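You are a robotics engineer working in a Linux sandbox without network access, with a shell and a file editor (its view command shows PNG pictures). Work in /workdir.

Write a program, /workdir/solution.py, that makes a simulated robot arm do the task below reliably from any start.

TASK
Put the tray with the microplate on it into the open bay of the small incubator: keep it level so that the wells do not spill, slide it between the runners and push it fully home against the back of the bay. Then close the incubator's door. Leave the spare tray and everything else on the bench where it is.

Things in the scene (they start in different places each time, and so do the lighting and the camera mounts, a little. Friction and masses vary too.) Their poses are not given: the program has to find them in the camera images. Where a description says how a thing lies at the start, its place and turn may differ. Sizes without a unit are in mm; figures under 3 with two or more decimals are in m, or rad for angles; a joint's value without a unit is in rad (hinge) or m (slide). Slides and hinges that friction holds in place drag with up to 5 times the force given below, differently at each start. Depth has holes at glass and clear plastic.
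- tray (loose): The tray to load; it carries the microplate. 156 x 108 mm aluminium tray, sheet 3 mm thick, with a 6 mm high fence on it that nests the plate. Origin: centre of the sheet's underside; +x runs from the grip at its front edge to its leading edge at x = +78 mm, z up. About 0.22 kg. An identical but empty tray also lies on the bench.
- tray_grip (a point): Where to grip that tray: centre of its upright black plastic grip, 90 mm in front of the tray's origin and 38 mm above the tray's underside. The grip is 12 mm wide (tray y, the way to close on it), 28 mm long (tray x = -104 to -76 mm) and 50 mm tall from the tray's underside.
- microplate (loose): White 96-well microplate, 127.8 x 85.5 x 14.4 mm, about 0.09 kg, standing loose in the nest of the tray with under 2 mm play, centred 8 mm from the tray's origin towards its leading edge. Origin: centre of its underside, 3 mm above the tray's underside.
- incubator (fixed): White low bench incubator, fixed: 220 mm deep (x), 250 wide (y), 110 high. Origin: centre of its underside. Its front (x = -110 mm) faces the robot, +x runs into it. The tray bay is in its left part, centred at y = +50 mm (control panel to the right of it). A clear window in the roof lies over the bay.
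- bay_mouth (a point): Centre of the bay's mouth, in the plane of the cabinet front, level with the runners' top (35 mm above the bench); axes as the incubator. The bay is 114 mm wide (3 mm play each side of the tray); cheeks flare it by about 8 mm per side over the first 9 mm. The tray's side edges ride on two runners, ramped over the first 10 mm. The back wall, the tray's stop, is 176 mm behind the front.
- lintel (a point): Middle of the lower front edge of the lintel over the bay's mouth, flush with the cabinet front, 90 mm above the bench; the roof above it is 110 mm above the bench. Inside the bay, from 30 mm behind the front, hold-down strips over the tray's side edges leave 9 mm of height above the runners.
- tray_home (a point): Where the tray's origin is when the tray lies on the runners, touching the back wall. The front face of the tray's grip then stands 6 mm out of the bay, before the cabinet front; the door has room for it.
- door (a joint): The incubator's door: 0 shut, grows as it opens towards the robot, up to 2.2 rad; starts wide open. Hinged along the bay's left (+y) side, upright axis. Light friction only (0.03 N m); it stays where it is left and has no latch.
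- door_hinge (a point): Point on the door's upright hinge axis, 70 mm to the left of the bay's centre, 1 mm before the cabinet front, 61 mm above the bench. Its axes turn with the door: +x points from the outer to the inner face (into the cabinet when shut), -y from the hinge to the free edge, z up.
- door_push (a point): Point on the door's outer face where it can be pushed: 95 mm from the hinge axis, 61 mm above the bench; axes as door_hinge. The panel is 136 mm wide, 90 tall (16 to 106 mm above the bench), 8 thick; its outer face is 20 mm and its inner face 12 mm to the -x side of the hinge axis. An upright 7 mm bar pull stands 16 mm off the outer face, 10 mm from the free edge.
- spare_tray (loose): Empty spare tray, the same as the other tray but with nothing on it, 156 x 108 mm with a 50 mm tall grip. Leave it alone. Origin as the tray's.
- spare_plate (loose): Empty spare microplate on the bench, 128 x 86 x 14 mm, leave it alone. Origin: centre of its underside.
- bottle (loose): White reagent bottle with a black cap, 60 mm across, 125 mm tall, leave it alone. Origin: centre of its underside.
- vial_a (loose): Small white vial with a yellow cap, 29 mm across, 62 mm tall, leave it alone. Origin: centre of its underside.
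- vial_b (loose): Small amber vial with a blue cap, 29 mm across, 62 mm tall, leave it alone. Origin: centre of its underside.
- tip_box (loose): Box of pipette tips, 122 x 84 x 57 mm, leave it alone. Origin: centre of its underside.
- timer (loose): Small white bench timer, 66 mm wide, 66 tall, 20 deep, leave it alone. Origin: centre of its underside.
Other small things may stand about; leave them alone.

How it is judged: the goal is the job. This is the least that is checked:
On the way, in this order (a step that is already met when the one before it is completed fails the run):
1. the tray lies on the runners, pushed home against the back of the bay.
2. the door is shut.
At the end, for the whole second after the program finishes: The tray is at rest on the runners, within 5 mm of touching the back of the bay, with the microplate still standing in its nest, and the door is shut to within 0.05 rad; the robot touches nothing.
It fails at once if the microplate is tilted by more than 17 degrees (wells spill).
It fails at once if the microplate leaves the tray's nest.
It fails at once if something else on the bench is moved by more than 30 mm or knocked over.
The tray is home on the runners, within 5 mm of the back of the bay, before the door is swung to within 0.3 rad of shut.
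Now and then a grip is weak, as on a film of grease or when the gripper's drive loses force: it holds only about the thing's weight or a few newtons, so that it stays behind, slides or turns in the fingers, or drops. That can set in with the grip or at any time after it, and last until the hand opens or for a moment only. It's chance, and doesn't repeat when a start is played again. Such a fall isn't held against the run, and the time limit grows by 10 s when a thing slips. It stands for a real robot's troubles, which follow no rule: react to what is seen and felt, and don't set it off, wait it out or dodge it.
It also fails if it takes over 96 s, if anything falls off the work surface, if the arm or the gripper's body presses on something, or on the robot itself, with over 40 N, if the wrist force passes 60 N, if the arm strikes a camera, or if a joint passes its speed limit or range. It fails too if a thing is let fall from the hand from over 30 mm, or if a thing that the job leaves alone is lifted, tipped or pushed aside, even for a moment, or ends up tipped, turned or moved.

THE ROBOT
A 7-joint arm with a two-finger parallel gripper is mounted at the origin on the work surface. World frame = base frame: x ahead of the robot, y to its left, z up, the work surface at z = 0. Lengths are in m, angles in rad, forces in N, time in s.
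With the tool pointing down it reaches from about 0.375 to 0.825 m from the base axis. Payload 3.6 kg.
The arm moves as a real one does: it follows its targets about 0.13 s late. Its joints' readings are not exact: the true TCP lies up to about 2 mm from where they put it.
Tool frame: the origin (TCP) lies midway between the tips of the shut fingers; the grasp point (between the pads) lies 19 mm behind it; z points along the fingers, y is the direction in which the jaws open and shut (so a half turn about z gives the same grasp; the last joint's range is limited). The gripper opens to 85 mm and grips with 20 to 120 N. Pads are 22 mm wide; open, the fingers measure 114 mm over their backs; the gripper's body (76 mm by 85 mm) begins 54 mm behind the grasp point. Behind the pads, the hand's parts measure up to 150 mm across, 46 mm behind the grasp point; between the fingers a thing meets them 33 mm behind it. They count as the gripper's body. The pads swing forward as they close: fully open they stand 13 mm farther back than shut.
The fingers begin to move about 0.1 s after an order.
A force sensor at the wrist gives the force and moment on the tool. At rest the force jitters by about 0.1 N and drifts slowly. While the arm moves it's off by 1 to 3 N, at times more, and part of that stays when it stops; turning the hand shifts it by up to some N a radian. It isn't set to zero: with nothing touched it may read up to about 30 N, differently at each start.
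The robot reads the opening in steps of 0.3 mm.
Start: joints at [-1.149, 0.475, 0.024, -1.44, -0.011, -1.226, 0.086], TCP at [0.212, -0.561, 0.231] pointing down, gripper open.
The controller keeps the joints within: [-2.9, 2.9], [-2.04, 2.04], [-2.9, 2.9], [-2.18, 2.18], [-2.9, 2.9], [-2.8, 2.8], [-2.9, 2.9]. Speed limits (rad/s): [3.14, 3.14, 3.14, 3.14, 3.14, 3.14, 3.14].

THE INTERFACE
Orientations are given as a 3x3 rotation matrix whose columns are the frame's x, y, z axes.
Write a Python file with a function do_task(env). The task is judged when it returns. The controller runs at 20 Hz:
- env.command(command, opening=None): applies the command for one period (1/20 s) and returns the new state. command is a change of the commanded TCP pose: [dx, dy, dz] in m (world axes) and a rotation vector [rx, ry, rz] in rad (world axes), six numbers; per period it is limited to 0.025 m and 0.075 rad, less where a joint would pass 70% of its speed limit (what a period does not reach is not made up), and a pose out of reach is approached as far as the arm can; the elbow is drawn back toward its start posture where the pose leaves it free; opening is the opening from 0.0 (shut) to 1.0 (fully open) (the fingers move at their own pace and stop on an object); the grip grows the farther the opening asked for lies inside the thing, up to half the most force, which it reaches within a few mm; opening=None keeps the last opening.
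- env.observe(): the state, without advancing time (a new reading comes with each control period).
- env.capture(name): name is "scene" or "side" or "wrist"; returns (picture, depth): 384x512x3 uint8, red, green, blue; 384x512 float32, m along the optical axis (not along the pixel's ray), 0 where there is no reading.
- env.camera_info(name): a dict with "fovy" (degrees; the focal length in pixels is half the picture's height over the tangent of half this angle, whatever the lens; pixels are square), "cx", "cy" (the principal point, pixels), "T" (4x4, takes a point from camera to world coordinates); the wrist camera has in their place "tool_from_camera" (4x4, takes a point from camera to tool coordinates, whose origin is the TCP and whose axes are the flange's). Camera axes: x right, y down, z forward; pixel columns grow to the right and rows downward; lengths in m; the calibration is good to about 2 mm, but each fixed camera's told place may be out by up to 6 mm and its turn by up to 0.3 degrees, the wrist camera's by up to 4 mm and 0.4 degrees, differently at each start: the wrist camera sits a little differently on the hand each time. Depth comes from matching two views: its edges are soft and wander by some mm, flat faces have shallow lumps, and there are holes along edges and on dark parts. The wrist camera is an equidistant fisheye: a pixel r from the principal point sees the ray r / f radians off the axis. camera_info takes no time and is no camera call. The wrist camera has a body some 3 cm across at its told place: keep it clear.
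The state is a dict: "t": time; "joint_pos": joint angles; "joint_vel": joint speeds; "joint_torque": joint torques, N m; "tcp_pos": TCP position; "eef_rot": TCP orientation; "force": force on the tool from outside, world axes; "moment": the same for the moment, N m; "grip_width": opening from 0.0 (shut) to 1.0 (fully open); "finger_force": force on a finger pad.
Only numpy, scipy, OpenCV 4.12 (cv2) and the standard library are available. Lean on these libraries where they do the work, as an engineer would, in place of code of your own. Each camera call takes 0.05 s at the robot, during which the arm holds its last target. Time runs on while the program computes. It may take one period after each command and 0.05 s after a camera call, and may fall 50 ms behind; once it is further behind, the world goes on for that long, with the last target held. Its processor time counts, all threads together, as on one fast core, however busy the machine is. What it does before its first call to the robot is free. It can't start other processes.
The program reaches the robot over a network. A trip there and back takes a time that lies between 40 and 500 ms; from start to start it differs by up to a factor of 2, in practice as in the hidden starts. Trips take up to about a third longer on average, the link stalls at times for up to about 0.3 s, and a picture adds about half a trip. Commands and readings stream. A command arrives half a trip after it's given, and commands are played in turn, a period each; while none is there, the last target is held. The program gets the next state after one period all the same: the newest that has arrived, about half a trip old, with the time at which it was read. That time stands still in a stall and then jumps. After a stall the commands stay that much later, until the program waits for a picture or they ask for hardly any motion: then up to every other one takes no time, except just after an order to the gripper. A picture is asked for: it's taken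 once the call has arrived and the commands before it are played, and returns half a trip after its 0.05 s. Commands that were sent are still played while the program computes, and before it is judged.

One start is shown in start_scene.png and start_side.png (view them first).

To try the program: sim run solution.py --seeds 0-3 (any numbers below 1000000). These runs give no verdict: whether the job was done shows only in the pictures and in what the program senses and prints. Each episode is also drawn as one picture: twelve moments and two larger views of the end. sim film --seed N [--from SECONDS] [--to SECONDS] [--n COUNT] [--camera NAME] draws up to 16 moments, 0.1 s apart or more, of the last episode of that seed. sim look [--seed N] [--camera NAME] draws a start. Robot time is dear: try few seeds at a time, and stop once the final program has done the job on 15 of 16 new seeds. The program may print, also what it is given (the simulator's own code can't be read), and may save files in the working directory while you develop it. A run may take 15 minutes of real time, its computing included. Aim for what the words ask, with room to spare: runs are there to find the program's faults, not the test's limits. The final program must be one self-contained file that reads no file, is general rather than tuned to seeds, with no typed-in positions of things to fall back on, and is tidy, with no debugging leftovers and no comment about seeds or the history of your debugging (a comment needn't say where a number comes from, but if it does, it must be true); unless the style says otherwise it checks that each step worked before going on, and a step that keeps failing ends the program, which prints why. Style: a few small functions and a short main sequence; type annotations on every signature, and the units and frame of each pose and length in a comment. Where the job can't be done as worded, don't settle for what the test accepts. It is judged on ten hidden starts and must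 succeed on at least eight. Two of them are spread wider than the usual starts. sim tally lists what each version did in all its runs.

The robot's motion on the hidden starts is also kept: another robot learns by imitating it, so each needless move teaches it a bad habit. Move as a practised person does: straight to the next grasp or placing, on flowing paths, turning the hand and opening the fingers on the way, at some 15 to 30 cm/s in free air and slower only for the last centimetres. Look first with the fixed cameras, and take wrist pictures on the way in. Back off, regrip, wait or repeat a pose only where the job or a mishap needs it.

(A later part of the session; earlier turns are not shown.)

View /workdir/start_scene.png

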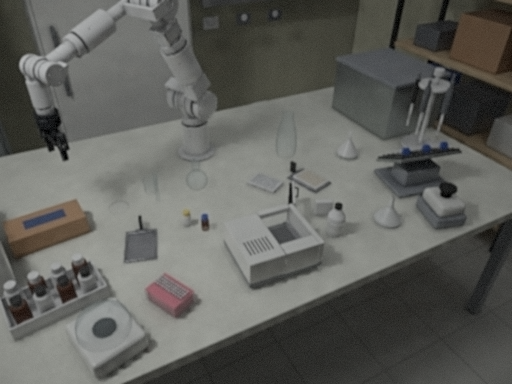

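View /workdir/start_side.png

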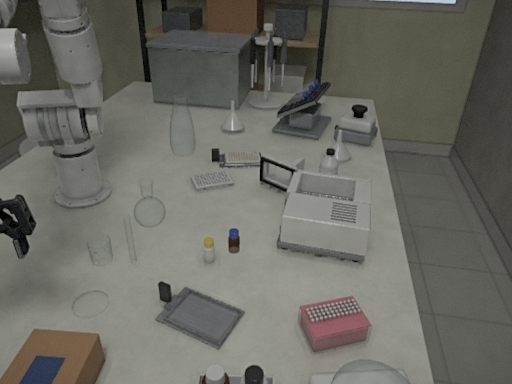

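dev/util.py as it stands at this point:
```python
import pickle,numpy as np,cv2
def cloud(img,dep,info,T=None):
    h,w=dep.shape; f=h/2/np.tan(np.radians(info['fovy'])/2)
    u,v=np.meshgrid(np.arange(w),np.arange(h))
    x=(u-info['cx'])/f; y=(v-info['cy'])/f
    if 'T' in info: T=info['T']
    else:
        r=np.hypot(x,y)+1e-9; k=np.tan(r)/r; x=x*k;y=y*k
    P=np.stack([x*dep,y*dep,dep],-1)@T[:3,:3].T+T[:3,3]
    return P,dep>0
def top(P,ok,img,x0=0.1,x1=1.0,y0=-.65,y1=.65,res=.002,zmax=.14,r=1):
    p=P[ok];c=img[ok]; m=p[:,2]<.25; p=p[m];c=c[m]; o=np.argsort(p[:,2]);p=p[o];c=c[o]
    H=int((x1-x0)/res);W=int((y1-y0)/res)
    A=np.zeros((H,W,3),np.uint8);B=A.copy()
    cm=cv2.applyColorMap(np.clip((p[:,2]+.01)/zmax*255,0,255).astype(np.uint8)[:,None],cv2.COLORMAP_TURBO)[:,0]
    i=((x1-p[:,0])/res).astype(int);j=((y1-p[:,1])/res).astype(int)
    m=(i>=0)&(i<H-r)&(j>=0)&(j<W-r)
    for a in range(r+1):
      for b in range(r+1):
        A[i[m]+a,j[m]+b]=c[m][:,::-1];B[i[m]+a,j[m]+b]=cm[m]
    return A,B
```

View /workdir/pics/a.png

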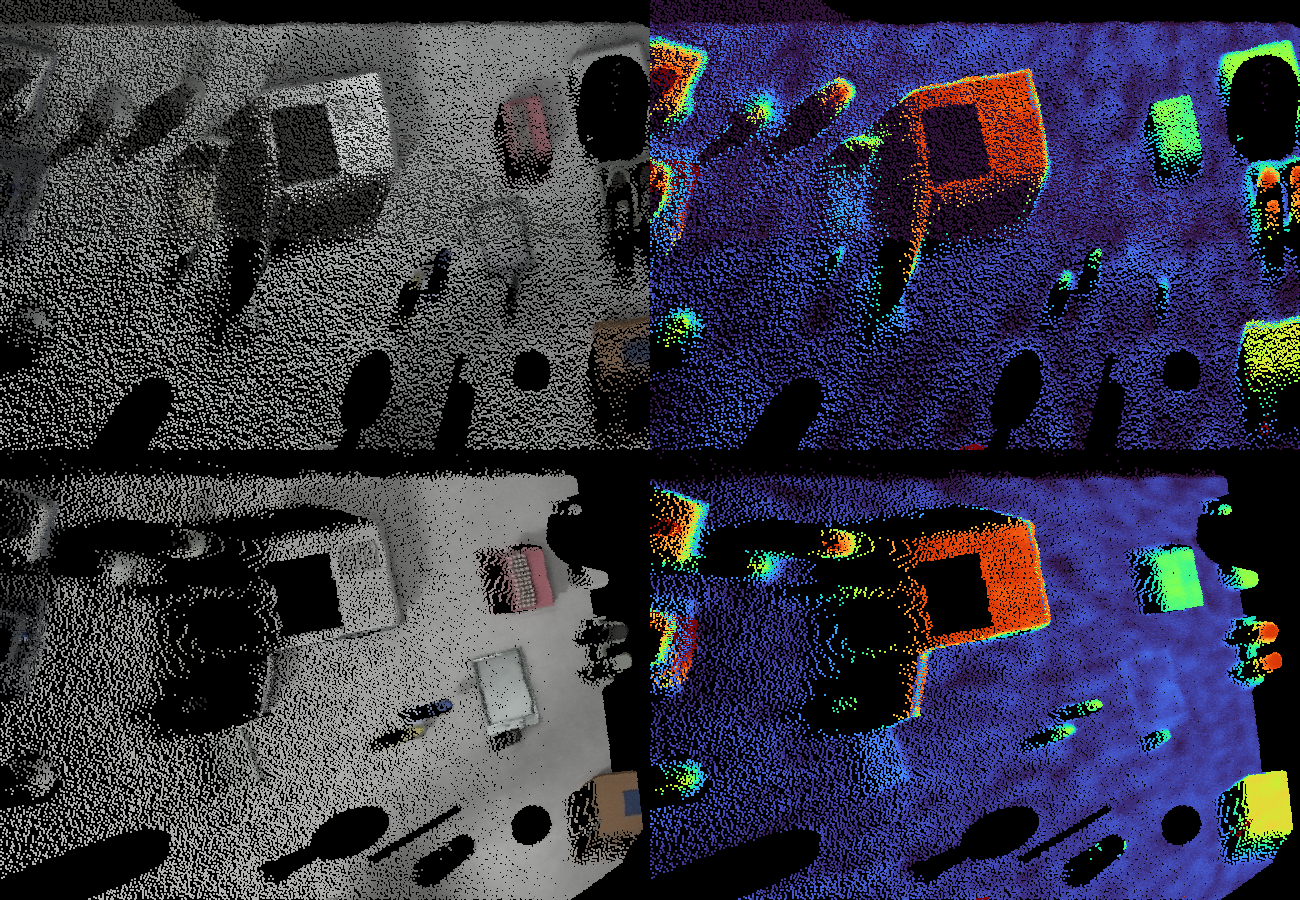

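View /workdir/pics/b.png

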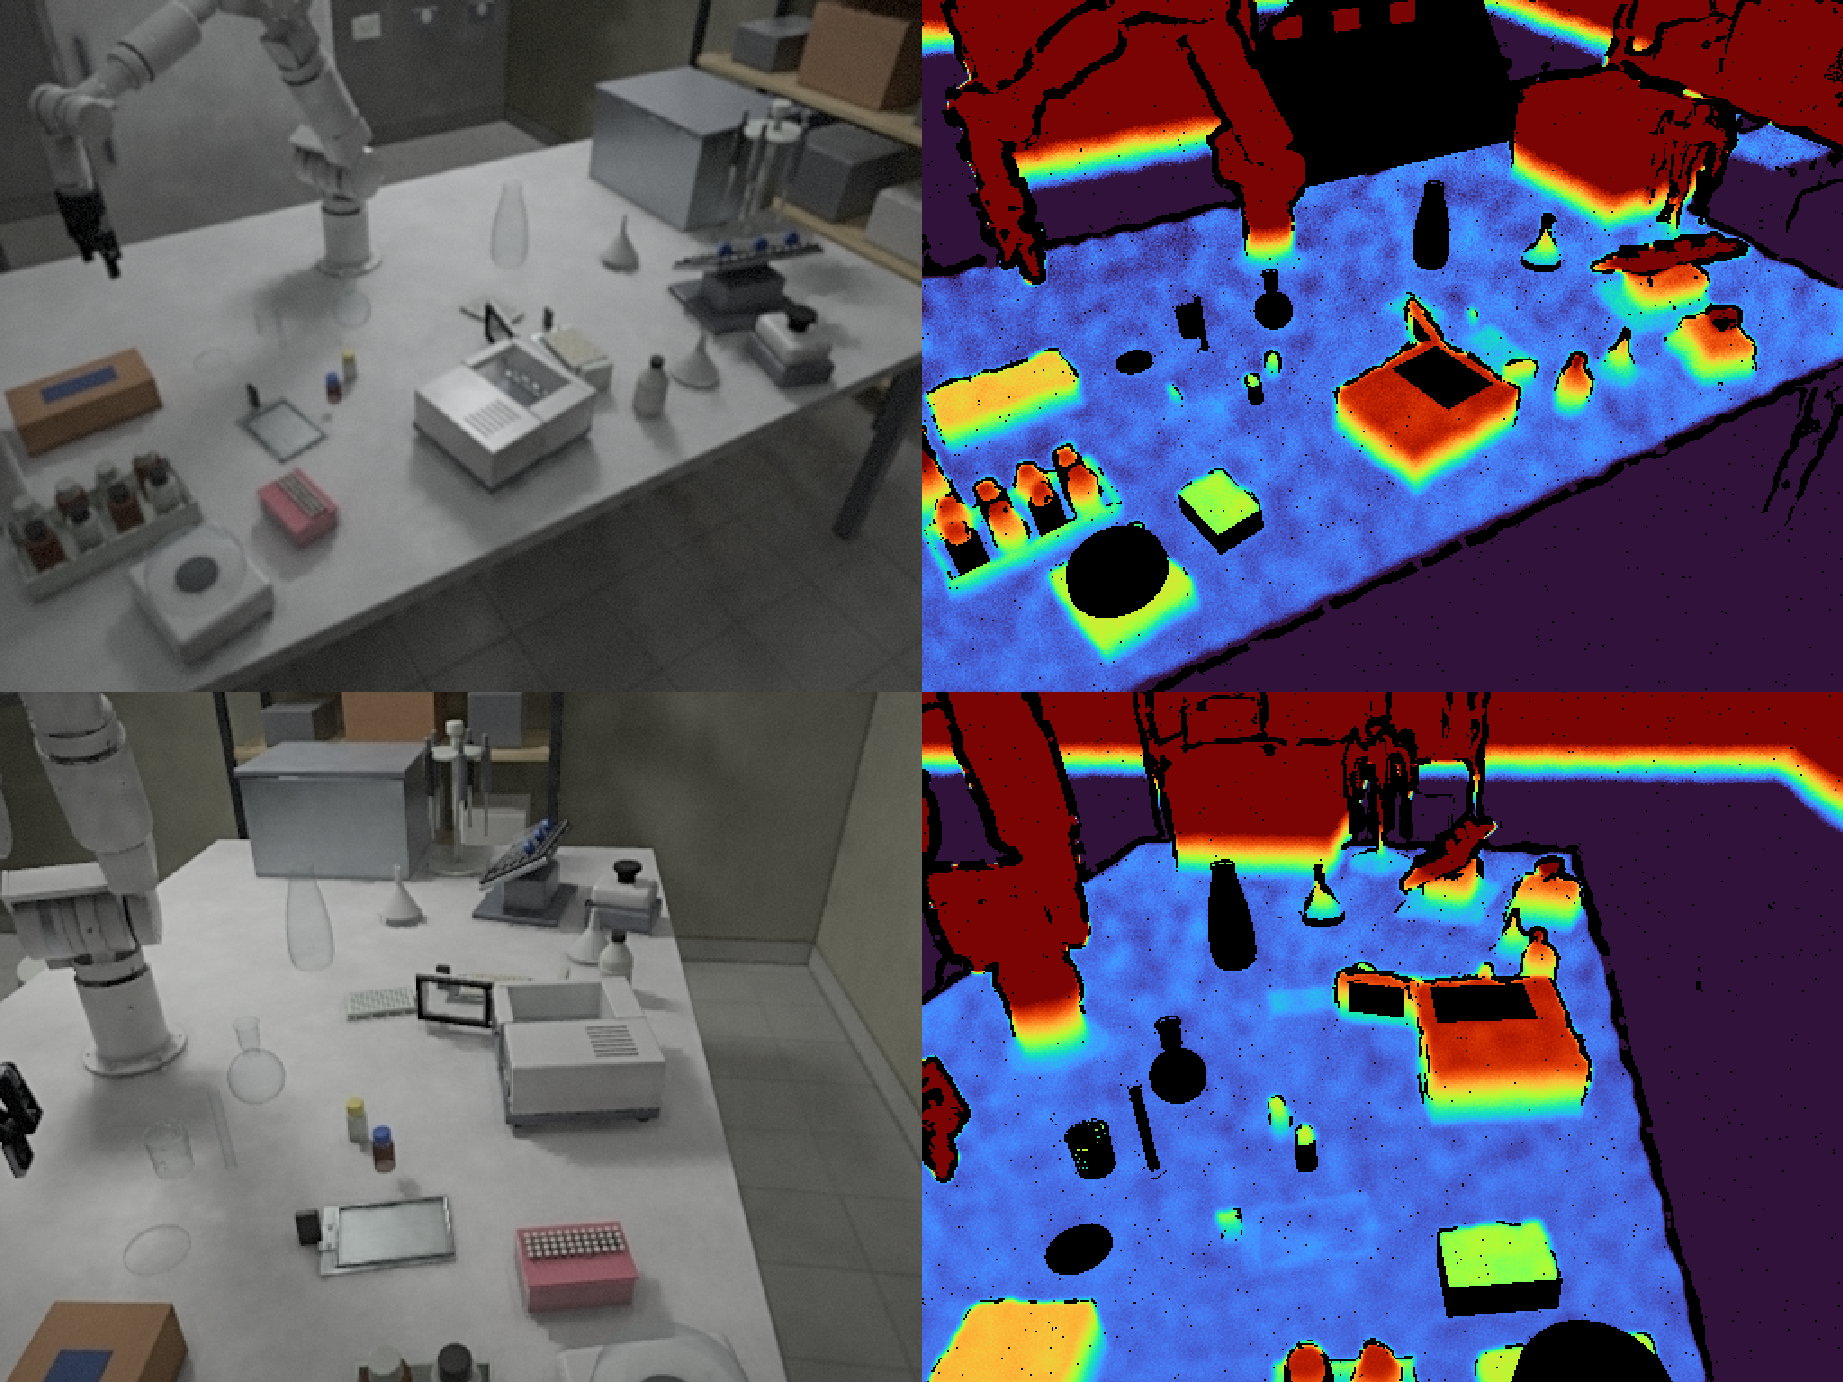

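```bash
cd /workdir; cat > dev/v2.py <<'E'
import sys; sys.path.insert(0,'dev')
from util import *
X,Y=np.meshgrid(np.arange(.75,.3,-.003),np.arange(.55,-.55,-.003),indexing='ij')
def proj(info,P):
    T=np.linalg.inv(info['T']);c=P@T[:3,:3].T+T[:3,3];f=192/np.tan(np.radians(info['fovy'])/2)
    return (c[...,0]/c[...,2]*f+info['cx']).astype('f4'),(c[...,1]/c[...,2]*f+info['cy']).astype('f4')
rows=[]
for s in map(int,sys.argv[1:]):
  d=pickle.load(open(f'data/g{s}.pkl','rb'))
  for n in('scene','side'):
    img,dep,info=d[n]; P,ok=cloud(*d[n])
    m=ok&(abs(P[...,2])<.015)&(P[...,0]>.2)&(P[...,0]<.9)&(abs(P[...,1])<.6)
    A=np.c_[P[m][:,:2]-[.6,0],np.ones(m.sum())];z=P[m][:,2];w=np.ones(len(z),bool)
    for _ in range(3):
        c=np.linalg.lstsq(A[w],z[w],rcond=None)[0];w=abs(A@c-z)<.005
    print(s,n,np.round(c*1000,1),np.std((A@c-z)[w]),np.median(img[m],0))
    Z=(P[...,2]-((P[...,:2]-[.6,0])@c[:2]+c[2])).astype('f4');Z[~ok]=-1
    u,v=proj(info,np.dstack([X,Y,X*0+.017]))
    I=cv2.remap(img,u,v,1); F=cv2.GaussianBlur(img.astype('f4'),(0,0),1)/np.median(img[m],0).astype('f4')
    ye=((F[...,0]+F[...,1])/2-F[...,2])/(F.mean(-1)+.05)
    cm=lambda a:cv2.applyColorMap(np.clip(a*255,0,255).astype('u1'),cv2.COLORMAP_TURBO)
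    rows.append(np.hstack([I[...,::-1],cm((cv2.remap(Z,u,v,0)+.005)/.04),cm(cv2.remap(ye,u,v,1)/.25+.2),cm(cv2.remap(F.mean(-1),u,v,1)/1.5)]))
cv2.imwrite('pics/a.png',np.vstack(rows))
E
python dev/v2.py 0 1 4 6 8
```

View /workdir/pics/a.png

```text
0 scene [-3.3  4.2  1.9] 0.0025855866151392333 [132. 134. 131.]
0 side [-4.5  3.8  0.8] 0.0021138600676017644 [134. 133. 127.]
1 scene [ 0.9  3.  -1.3] 0.00250115274211507 [138. 139. 139.]
1 side [-2.2  0.3 -1.7] 0.0021042227070093146 [144. 144. 143.]
4 scene [-4.3  1.   6. ] 0.0025367040258776866 [142. 139. 140.]
4 side [-1.9  4.7  0.3] 0.0021691446454010603 [138. 134. 132.]
6 scene [ 1.1 -0.3  3.4] 0.002571070457437878 [140. 140. 140.]
6 side [3.8 1.1 2.3] 0.0021336599114120643 [146. 145. 142.]
8 scene [ 2.4 -2.3 -6.1] 0.0025718520256816212 [135. 138. 132.]
8 side [-2.  -1.7  3.4] 0.002156430994683526 [145. 144. 136.]
```

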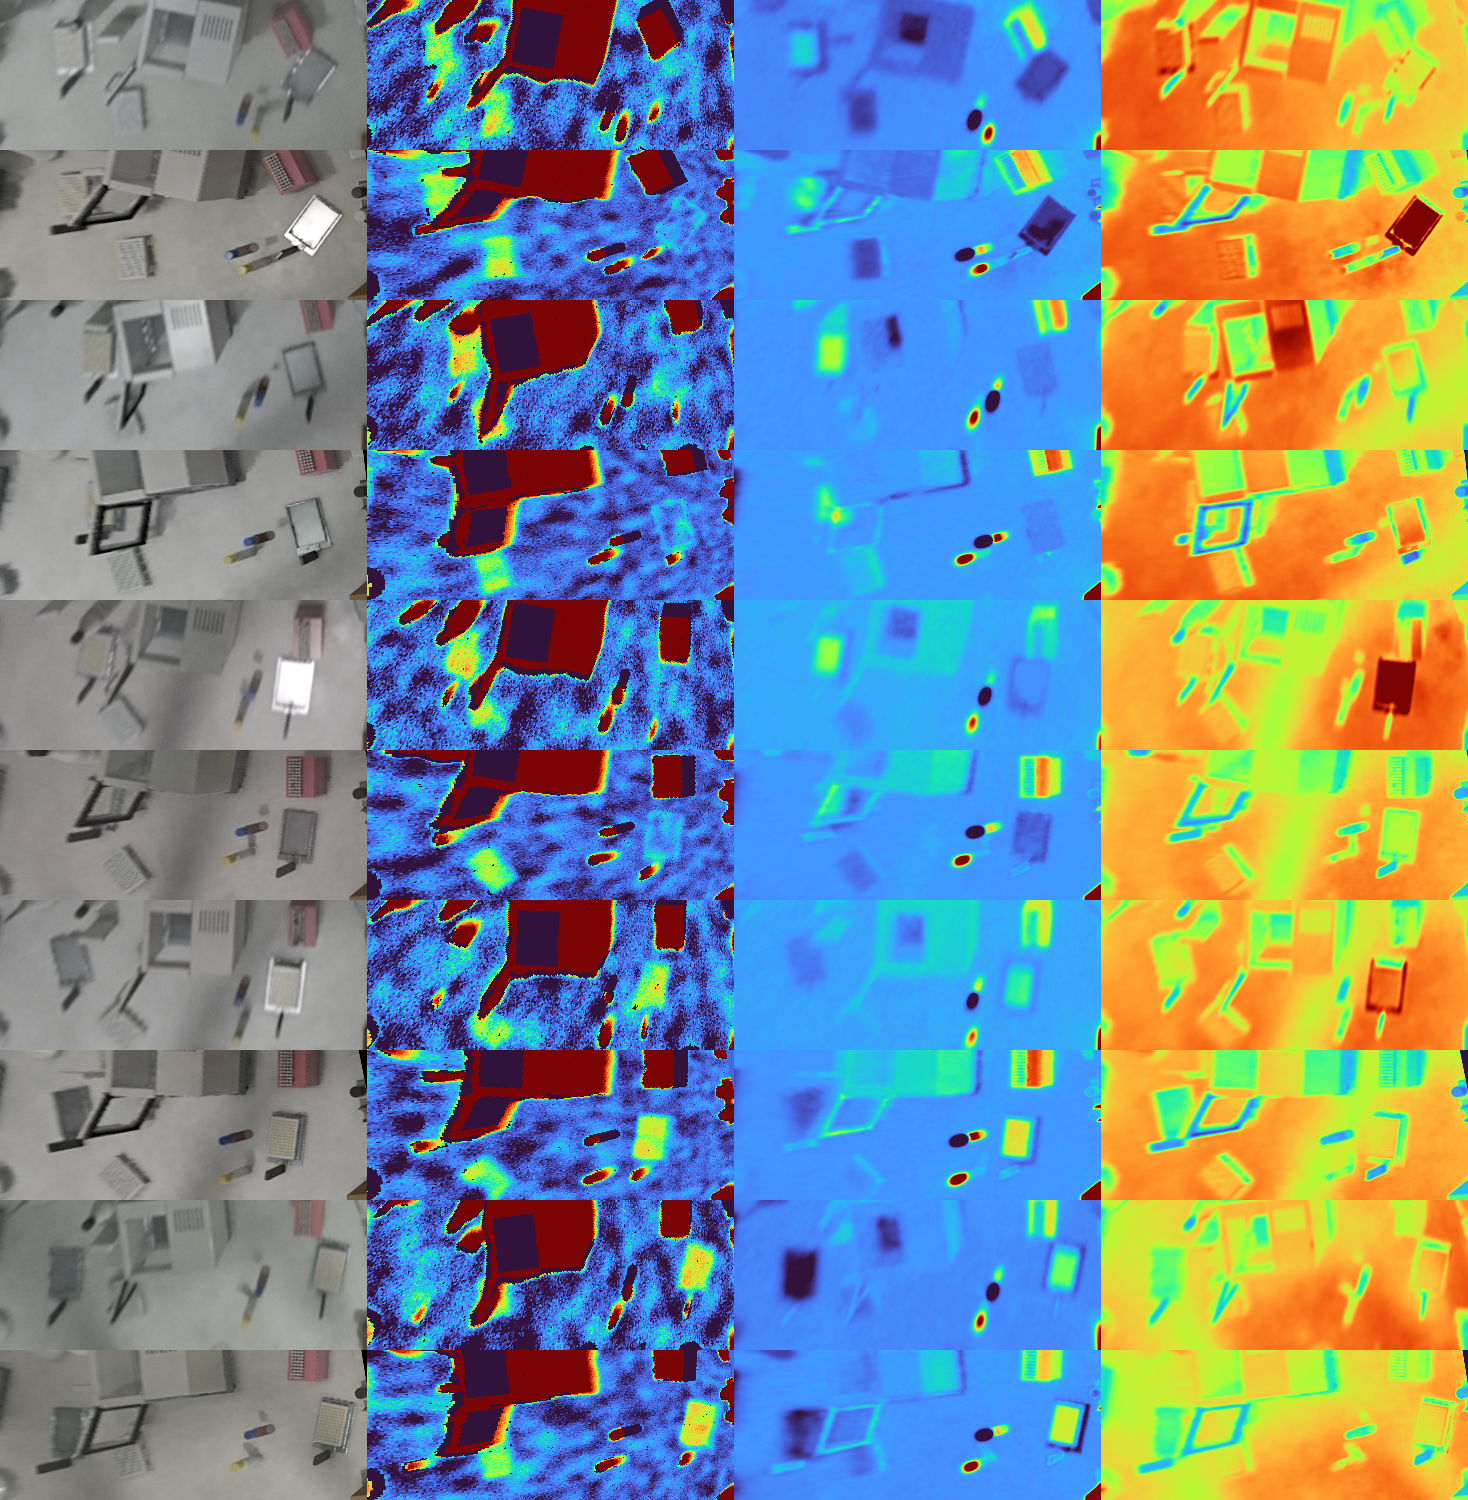

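```bash
cd /workdir; cat > dev/perc.py <<'E'
from __future__ import annotations
from dataclasses import dataclass
import cv2, numpy as np
from scipy.optimize import least_squares
from scipy.spatial.transform import Rotation
Array=np.ndarray
def pose(x=0.,y=0.,z=0.,yaw=0.,pitch=0.,roll=0.):
    T=np.eye(4); T[:3,:3]=Rotation.from_euler('ZYX',[yaw,pitch,roll]).as_matrix(); T[:3,3]=x,y,z; return T
def apply(T,p): return np.asarray(p)@T[:3,:3].T+T[:3,3]
inv=np.linalg.inv
def heading(T): return float(np.arctan2(T[1,0],T[0,0]))
class View:
    def __init__(s,rgb,depth,info,T):
        s.rgb=rgb.astype('f4'); s.depth=depth; s.T=T; s.fish='T' not in info
        s.f=depth.shape[0]/2/np.tan(np.radians(info['fovy'])/2); s.c=np.array([info['cx'],info['cy']])
    def cloud(s):
        v,u=np.indices(s.depth.shape); xy=(np.dstack([u,v])-s.c)/s.f
        if s.fish:
            r=np.linalg.norm(xy,axis=2,keepdims=True)+1e-9; xy*=np.tan(r)/r
        d=np.where(s.depth>0,s.depth,np.nan)
        return apply(s.T,np.dstack([xy*d[...,None],d]))
    def project(s,p):
        c=apply(inv(s.T),p); xy=c[...,:2]/c[...,2:]
        if s.fish:
            r=np.linalg.norm(xy,axis=-1,keepdims=True)+1e-9; xy*=np.arctan(r)/r
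        return (xy*s.f+s.c).astype('f4')
    def sample(s,img,p):
        return cv2.remap(img.astype('f4'),s.project(p),None,cv2.INTER_LINEAR,borderValue=(np.nan,)*4)
CELL=.005
GRID=np.stack(np.meshgrid(np.arange(.15,1.05,CELL),np.arange(-.7,.7,CELL),[0.],indexing='ij'),-1)[:,:,0]
def level(v):
    P=v.cloud()[::3,::3].reshape(-1,3); P=P[(abs(P[:,2])<.02)&(abs(P[:,0]-.55)<.35)&(abs(P[:,1])<.6)]
    A=np.c_[P[:,:2]-[.55,0],np.ones(len(P))]; w=np.ones(len(P),bool)
    for _ in range(3):
        c=np.linalg.lstsq(A[w],P[w,2],rcond=None)[0]; w=abs(A@c-P[:,2])<.005
    R=pose(pitch=c[0],roll=-c[1])
    eye=v.T[:3,3].copy(); T=R@v.T; T[:3,3]=eye
    T[2,3]-=apply(T@inv(v.T),[.55,0,c[2]])[2]
    v.T=T; return v
def match(layers,yaws):
    best=(-np.inf,None)
    k=np.arange(-40,41)*CELL; K=np.stack(np.meshgrid(k,k,indexing='ij'),-1)
    for yaw in yaws:
        L=K@pose(yaw=yaw)[:2,:2]; S=0
        for m,rects in layers:
            ker=0
            for (x0,x1,y0,y1),w in rects:
                i=(L[...,0]>x0)&(L[...,0]<x1)&(L[...,1]>y0)&(L[...,1]<y1); ker=ker+w*i/i.sum()
            S=S+cv2.filter2D(m.astype('f4'),-1,ker.astype('f4'),borderType=cv2.BORDER_CONSTANT)
        i=np.unravel_index(S.argmax(),S.shape)
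        if S[i]>best[0]: best=(S[i],pose(*GRID[i],yaw))
    return best
def find_inc(views):
    clouds=[v.cloud() for v in views]
    roof=np.any([abs(v.sample(P[...,2],GRID+[0,0,.11])-.11)<.012 for v,P in zip(views,clouds)],0)
    sc,T=match([(roof,[((-.11,.11,-.125,.125),2.2),((-.135,.135,-.15,.15),-1.8),((-.08,.06,0,.1),-.5)])],np.radians(np.arange(-60,61,4)))
    return sc,T
def refine_inc(views,T):
    P=np.vstack([v.cloud().reshape(-1,3) for v in views]); 
    for it in range(2):
        L=apply(inv(T),P); d=np.maximum(abs(L[:,0])-.11,abs(L[:,1])-.125)
        m=(abs(d)<.015)&(L[:,2]>.035)&(L[:,2]<.09)&(L[:,0]>-.095)&(L[:,1]<.11); Q=L[m]
        def res(p):
            l=apply(inv(pose(p[0],p[1],0,p[2])),Q); return np.maximum(abs(l[:,0])-.11,abs(l[:,1])-.125)
        p=least_squares(res,np.zeros(3),loss='soft_l1',f_scale=.002).x; T=T@pose(p[0],p[1],0,p[2])
    return T
def find_tray(views):
    plate=[];dark=[]
    for v in views:
        Z=v.cloud()[...,2]; F=cv2.GaussianBlur(v.rgb,(0,0),.7)/np.median(v.rgb[abs(Z)<.005],0)
        ye=(F[...,1]*.5+F[...,0]*.5-F[...,2])/(F.mean(-1)+.05)
        z=v.sample(Z,GRID+[0,0,.017]); 
        plate.append(np.clip(1-abs(z-.016)/.012,0,1)*(1+np.clip(v.sample(ye,GRID+[0,0,.017])/.07,-1,1))/2)
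        dark.append(np.mean([np.clip(1.5-2*v.sample(F.mean(-1),GRID+[0,0,h]),0,1) for h in (.02,.03,.04)],0))
    plate=np.nan_to_num(plate).max(0); dark=np.nan_to_num(dark).prod(0)**.5
    return match([(plate,[((-.056,.072,-.043,.043),1.5),((-.076,.092,-.063,.063),-.8)]),(dark,[((-.104,-.076,-.007,.007),.6)])],np.radians(np.arange(-120,121,6))),plate,dark
E
cat > dev/t1.py <<'E'
import sys,pickle,time; sys.path.insert(0,'dev')
from perc import *
def box(img,v,T,r,z,col):
    x0,x1,y0,y1=r; p=v.project(apply(T,[[x0,y0,z],[x1,y0,z],[x1,y1,z],[x0,y1,z]]))
    cv2.polylines(img,[(p*16).astype('i4')],True,col,1,cv2.LINE_AA,4)
fm=lambda T:np.round([T[0,3]*1e3,T[1,3]*1e3,np.degrees(heading(T))],1)
ims=[]
for s in range(12):
    d=pickle.load(open(f'data/g{s}.pkl','rb')); t=time.time()
    vs=[level(View(*d[n],d[n][2]['T'])) for n in('scene','side')]
    sc,I=find_inc(vs); I2=refine_inc(vs,I); (st,T),pl,dk=find_tray(vs)
    print(s,round(sc,2),fm(I),fm(I2),fm(refine_inc(vs[:1],I)),fm(refine_inc(vs[1:],I)),round(st,2),fm(T),fm(T@pose(-.09)),round(time.time()-t,2))
    im=d['scene'][0][...,::-1].copy(); box(im,vs[0],I2,(-.11,.11,-.125,.125),.11,(0,255,0)); box(im,vs[0],T,(-.056,.072,-.043,.043),.017,(0,0,255));box(im,vs[0],T,(-.104,-.076,-.006,.006),.05,(0,0,255))
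    ims.append(cv2.resize(im[140:300,110:390],None,fx=2,fy=2))
cv2.imwrite('pics/a.png',np.vstack([np.hstack(ims[i*3:i*3+3]) for i in range(4)]))
E
OMP_NUM_THREADS=1 python dev/t1.py
```

View /workdir/pics/a.png

```text
0 0.57 [740. -85.  -8.] [730.1 -72.5 -11.3] [730.  -71.4 -11.4] [736.2 -73.8 -11.3] 0.78 [610. 325.   0.] [520. 325.   0.] 1.15
1 0.59 [740. -15.  12.] [730.4  -6.5  10.4] [730.8  -9.4  10.2] [738.2  -4.3  10.7] 0.92 [580. 260.   0.] [490. 260.   0.] 1.02
2 0.58 [720. -80.  -8.] [715.1 -65.6  -9.4] [714.6 -69.1  -9.7] [714. -65.  -9.] 0.81 [510. 310. -36.] [437.2 362.9 -36. ] 1.2
3 0.58 [715. -85.   4.] [ 7.084e+02 -7.100e+01  6.000e-01] [ 7.085e+02 -7.510e+01  1.000e-01] [706.9 -70.4   1.3] 0.95 [525. 255. -18.] [439.4 282.8 -18. ] 1.26
4 0.56 [760. -65.  -8.] [753.  -51.7  -9.1] [753.4 -50.7  -9.3] [749.  -51.2  -9. ] 0.82 [585. 255. -18.] [499.4 282.8 -18. ] 1.14
5 0.57 [750. -30.  -4.] [745.2 -23.1  -5. ] [745.8 -17.6  -5.1] [742.9 -23.6  -5. ] 1.01 [ 490. -385.  -30.] [ 412.1 -340.   -30. ] 1.15
6 0.55 [740. -75.  -4.] [734.6 -64.1  -2.9] [734.8 -64.2  -2.8] [728.6 -63.8  -3. ] 0.98 [ 480. -300.   -6.] [ 390.5 -290.6   -6. ] 1.1
7 0.56 [740. -20.  -4.] [737.1 -10.6  -6.1] [737.5  -9.9  -6.5] [727.4  -9.8  -5.8] 0.8 [435. 365.   6.] [345.5 355.6   6. ] 1.2
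8 0.53 [730. -15.   8.] [724.6  -9.    6.5] [723.9  -1.3   5.9] [724.3 -10.1   6.4] 0.94 [ 525. -435.  -12.] [ 437.  -416.3  -12. ] 1.13
9 0.59 [755. -80.   8.] [747.5 -69.1   6.2] [747.6 -70.2   6.2] [744.7 -69.1   6.3] 0.94 [ 480. -425.   12.] [ 392.  -443.7   12. ] 1.06
10 0.57 [760. -90.  -8.] [753.5 -79.   -8.3] [754.1 -77.   -8. ] [751.  -78.9  -8.4] 0.64 [675. 595. -96.] [684.4 684.5 -96. ] 1.21
11 0.59 [715. -60.  -8.] [706.2 -49.4 -10.4] [705.  -53.7 -10. ] [708.5 -49.5 -10.7] 0.99 [ 550. -395.  -30.] [ 472.1 -350.   -30. ] 1.2
```

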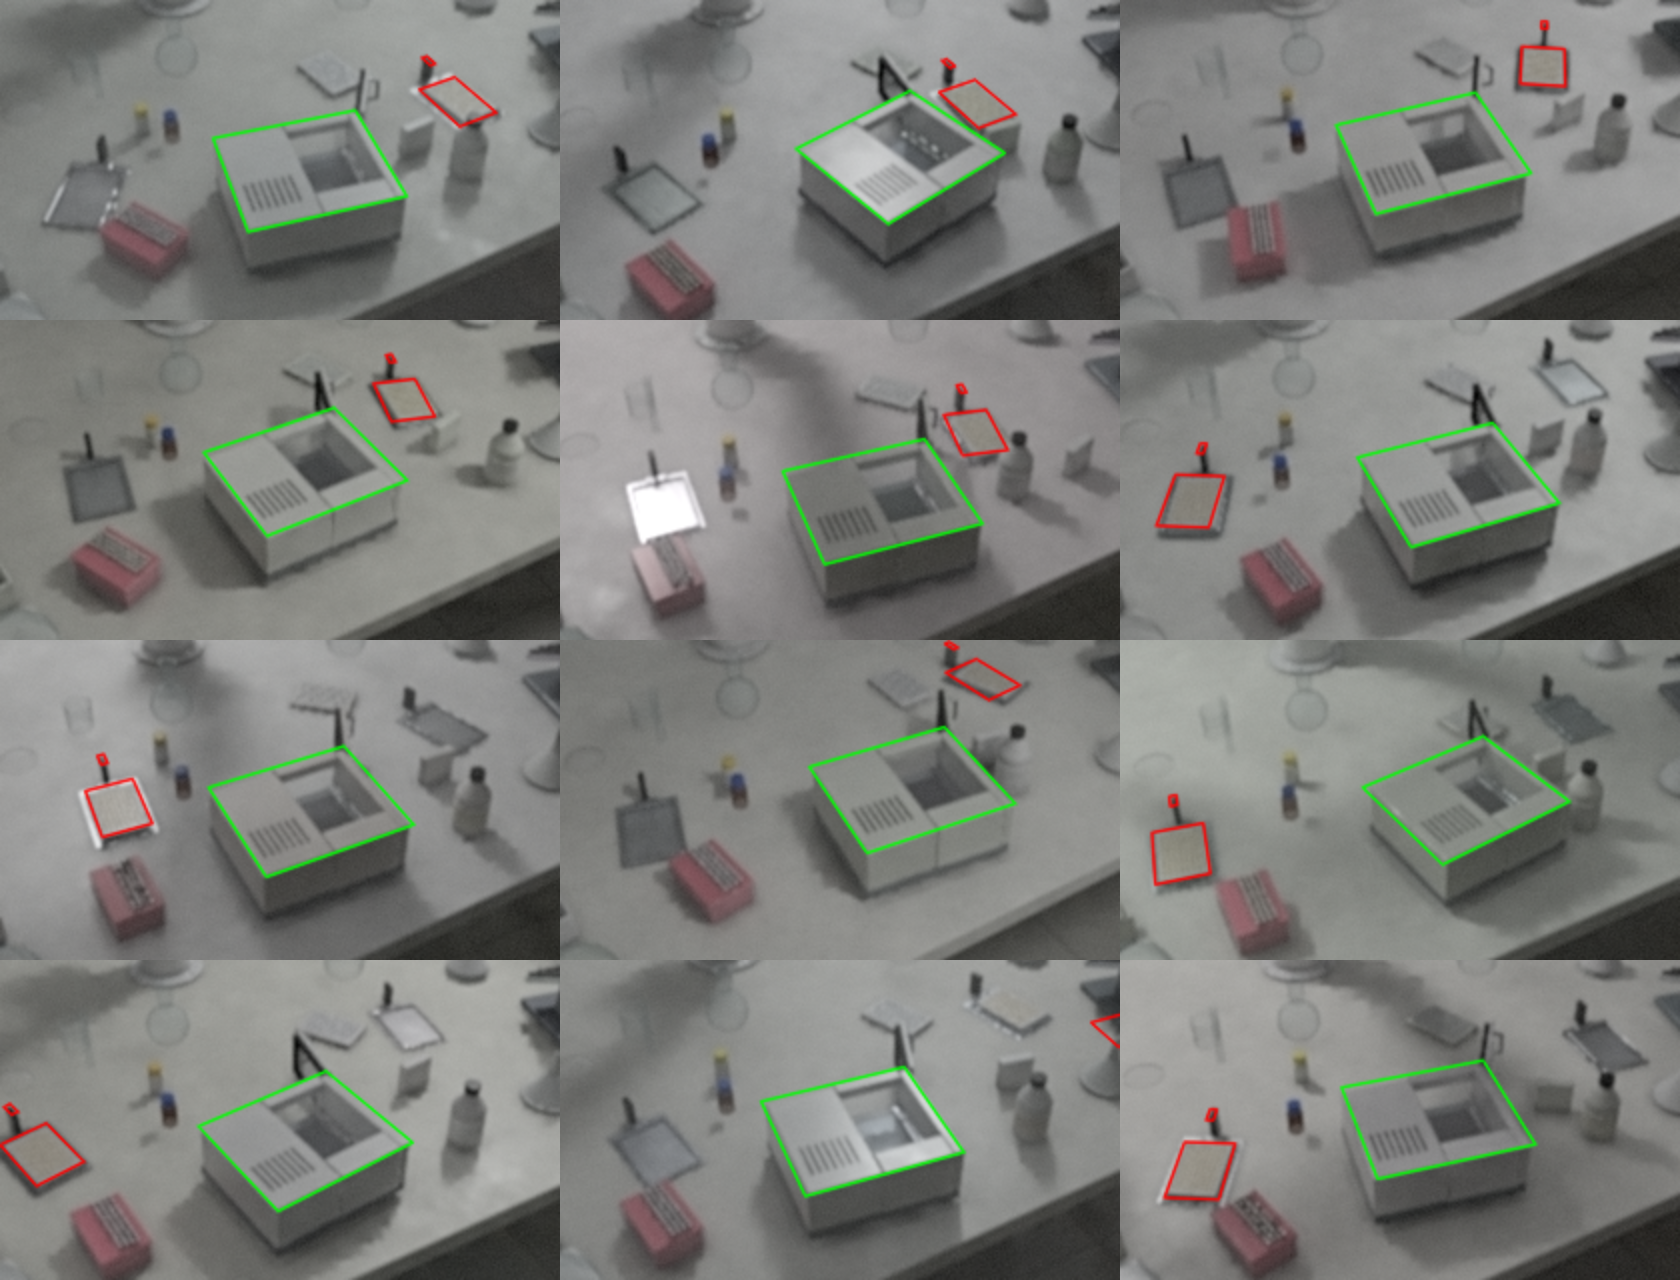

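```bash
cd /workdir; cat > dev/explore.py <<'E'
import sys,os,pickle; sys.path.insert(0,'/workdir/dev')
from perc import *
from scipy.ndimage import convolve1d
DOWN=np.diag([1.,-1,-1,1])
class Arm:
    def __init__(s,env):
        s.env=env; s.s=env.observe(); s.log=[]; s.pics=[]
        s.cmd=s.tcp()
    def tcp(s):
        T=np.eye(4);T[:3,:3]=s.s['eef_rot'];T[:3,3]=s.s['tcp_pos'];return T@DOWN
    def step(s,T,o=None):
        d=np.r_[T[:3,3]-s.cmd[:3,3],Rotation.from_matrix(T[:3,:3]@s.cmd[:3,:3].T).as_rotvec()]
        s.s=s.env.command(d,o); s.cmd=T; s.log.append((T,s.s))
    def vec(s,T): return np.r_[T[:3,3],Rotation.from_matrix(T[:3,:3]).as_euler('ZYX')]
    def go(s,*Ts,v=.25,o=None):
        pts=[s.vec(s.cmd)]
        for T in Ts:
            a=pts[-1];b=s.vec(T);n=int(np.ceil(max(np.linalg.norm((b-a)[:3])/v,np.linalg.norm((b-a)[3:])/1.0,.05)/.05))
            pts+=list(np.linspace(a,b,n+1)[1:])
        w=np.hanning(11)[1:-1]; P=convolve1d(np.pad(pts,((4,4),(0,0)),'edge'),w/w.sum(),axis=0,mode='nearest')
        for p in P[1:]: s.step(pose(*p),o)
    def hold(s,n,o=None):
        for _ in range(n): s.step(s.cmd,o)
    def pic(s,name,cam='wrist'):
        a=s.env.capture(cam); s.s=s.env.observe(); s.pics.append((name,cam,a,s.env.camera_info(cam),s.s,s.cmd))
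def do_task(env):
    a=Arm(env); a.pic('start','scene'); a.pic('start','side'); a.pic('start')
    vs=[level(View(*p[2],p[3],p[3]['T'])) for p in a.pics[:2]]
    I=refine_inc(vs,find_inc(vs)[1]); T=find_tray(vs)[0][1]; M=I@pose(-.11,.05)
    a.go(pose(.43,-.3,.23,-.3),M@pose(-.06,0,.2)); a.pic('inc0'); a.hold(8); a.pic('inc0b')
    a.go(M@pose(-.03,0,.14),o=.14); a.hold(8); a.pic('inc1')
    a.go(M@pose(-.13,0,.14,0,-.6)); a.hold(8); a.pic('inc2')
    a.go(M@pose(-.185,0,.14)); a.hold(8); a.pic('pre')
    a.go(M@pose(-.185,0,.06)); a.hold(8); a.pic('pre2')
    G=T@pose(-.09)
    a.go(M@pose(-.185,0,.16),G@pose(0,0,.16),o=.6); a.hold(8); a.pic('tray0')
    a.go(G@pose(0,0,.10)); a.hold(8); a.pic('tray1')
    a.go(G@pose(0,0,.065)); a.hold(8); a.pic('tray2')
    pickle.dump(dict(log=a.log,pics=a.pics,I=I,T=T),open('data/e%d.pkl'%len([f for f in os.listdir('data') if f[0]=='e']),'wb'))
E
sim run dev/explore.py --seeds 0; cat > dev/v3.py <<'E'
import sys,pickle; sys.path.insert(0,'dev')
from perc import *
d=pickle.load(open(sys.argv[1],'rb')); ims=[];zs=[]
for name,cam,a,info,s,cmd in d['pics']:
    if cam!='wrist' or name=='start': continue
    T=np.eye(4);T[:3,:3]=s['eef_rot'];T[:3,3]=s['tcp_pos']
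    v=View(*a,info,T@info['tool_from_camera']); Z=v.cloud()[...,2]
    z=cv2.applyColorMap(np.clip(np.nan_to_num(Z+.01)/.13*255,0,255).astype('u1'),cv2.COLORMAP_TURBO); z[np.isnan(Z)]=0
    im=a[0][...,::-1].copy(); cv2.putText(im,name,(5,20),0,.6,(0,0,255)); ims.append(im); zs.append(z)
    print(name,s['t'],np.round((s['tcp_pos']-cmd[:3,3])*1e3,1),np.round(Rotation.from_matrix(T[:3,:3]@(cmd@np.diag([1,-1,-1,1]))[:3,:3].T).as_rotvec(),4),s['joint_pos'].round(2),s['force'].round(1),s['moment'].round(2))
for n,l in(('a',ims),('b',zs)):
    while len(l)%3:l.append(l[0]*0)
    cv2.imwrite(f'pics/{n}.png',np.vstack([np.hstack(l[i:i+3]) for i in range(0,len(l),3)]))
E
python dev/v3.py data/e0.pkl
```

View /workdir/pics/a.png

View /workdir/pics/b.png

```text
seed 0: ran (16.67 s, 0.25 s of it while the program computed)
  peaks (forces smoothed over 0.04 s; joint_speed as a share of its limit): {'wrist_N': 1.87, 'joint_speed': 0.63}
seed 0 drawn, picture: /workdir/pics/film_13_0.png
1 run
inc0 4.1 [-2.7  1.7  1.7] [-0.0048 -0.0007  0.0046] [-0.07  0.41  0.25 -1.62 -0.11 -1.12  0.4 ] [  4.6  12.3 -21.8] [ 0.24 -0.06  0.02]
inc0b 4.675 [-1.7 -1.2  0.4] [-0.0045  0.0018 -0.0031] [-0.05  0.42  0.21 -1.61 -0.1  -1.12  0.38] [  4.5  12.3 -22.1] [ 0.25 -0.06  0.02]
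inc1 5.95 [-1.5  3.5  0.6] [-0.0042  0.0009  0.005 ] [-0.    0.54  0.14 -1.58 -0.09 -1.03  0.36] [  5.2  12.2 -21.5] [ 0.23 -0.07  0.02]
inc2 7.5167 [ 3.6 -0.3 -2. ] [ 0.0077  0.0447 -0.0026] [ 0.84  0.43 -0.67 -2.18  0.09 -0.12  0.4 ] [  5.2  12.2 -22.8] [0.3  0.69 0.24]
pre 9.0917 [ 4.1 -0.5 -3. ] [ 0.0056  0.0452 -0.0024] [ 0.4   0.41 -0.31 -1.86  0.17 -0.94  0.21] [  4.1  12.1 -21.4] [ 0.23 -0.13 -0.01]
pre2 10.4167 [ 3.3 -0.6 -2.4] [ 0.0065  0.0451 -0.003 ] [ 0.33  0.52 -0.22 -1.95  0.18 -0.74  0.2 ] [  4.5  12.4 -21.3] [ 0.23 -0.12  0.  ]
tray0 12.9833 [ 3.1 -0.3 -2.1] [-0.0029  0.0452 -0.002 ] [ 0.62  0.59  0.   -1.44  0.02 -1.14  0.61] [  4.3  11.9 -21.4] [ 0.21 -0.16 -0.03]
tray1 14.2083 [ 3.4 -0.4 -2.2] [-0.0027  0.0452 -0.0019] [ 0.61  0.65  0.01 -1.51  0.02 -1.02  0.61] [  4.3  12.1 -21.2] [ 0.21 -0.16 -0.01]
tray2 15.3333 [ 3.4 -0.5 -2.3] [-0.0028  0.0453 -0.002 ] [ 0.61  0.7   0.02 -1.53  0.02 -0.95  0.61] [  4.3  12.1 -21.5] [ 0.21 -0.15 -0.03]
```

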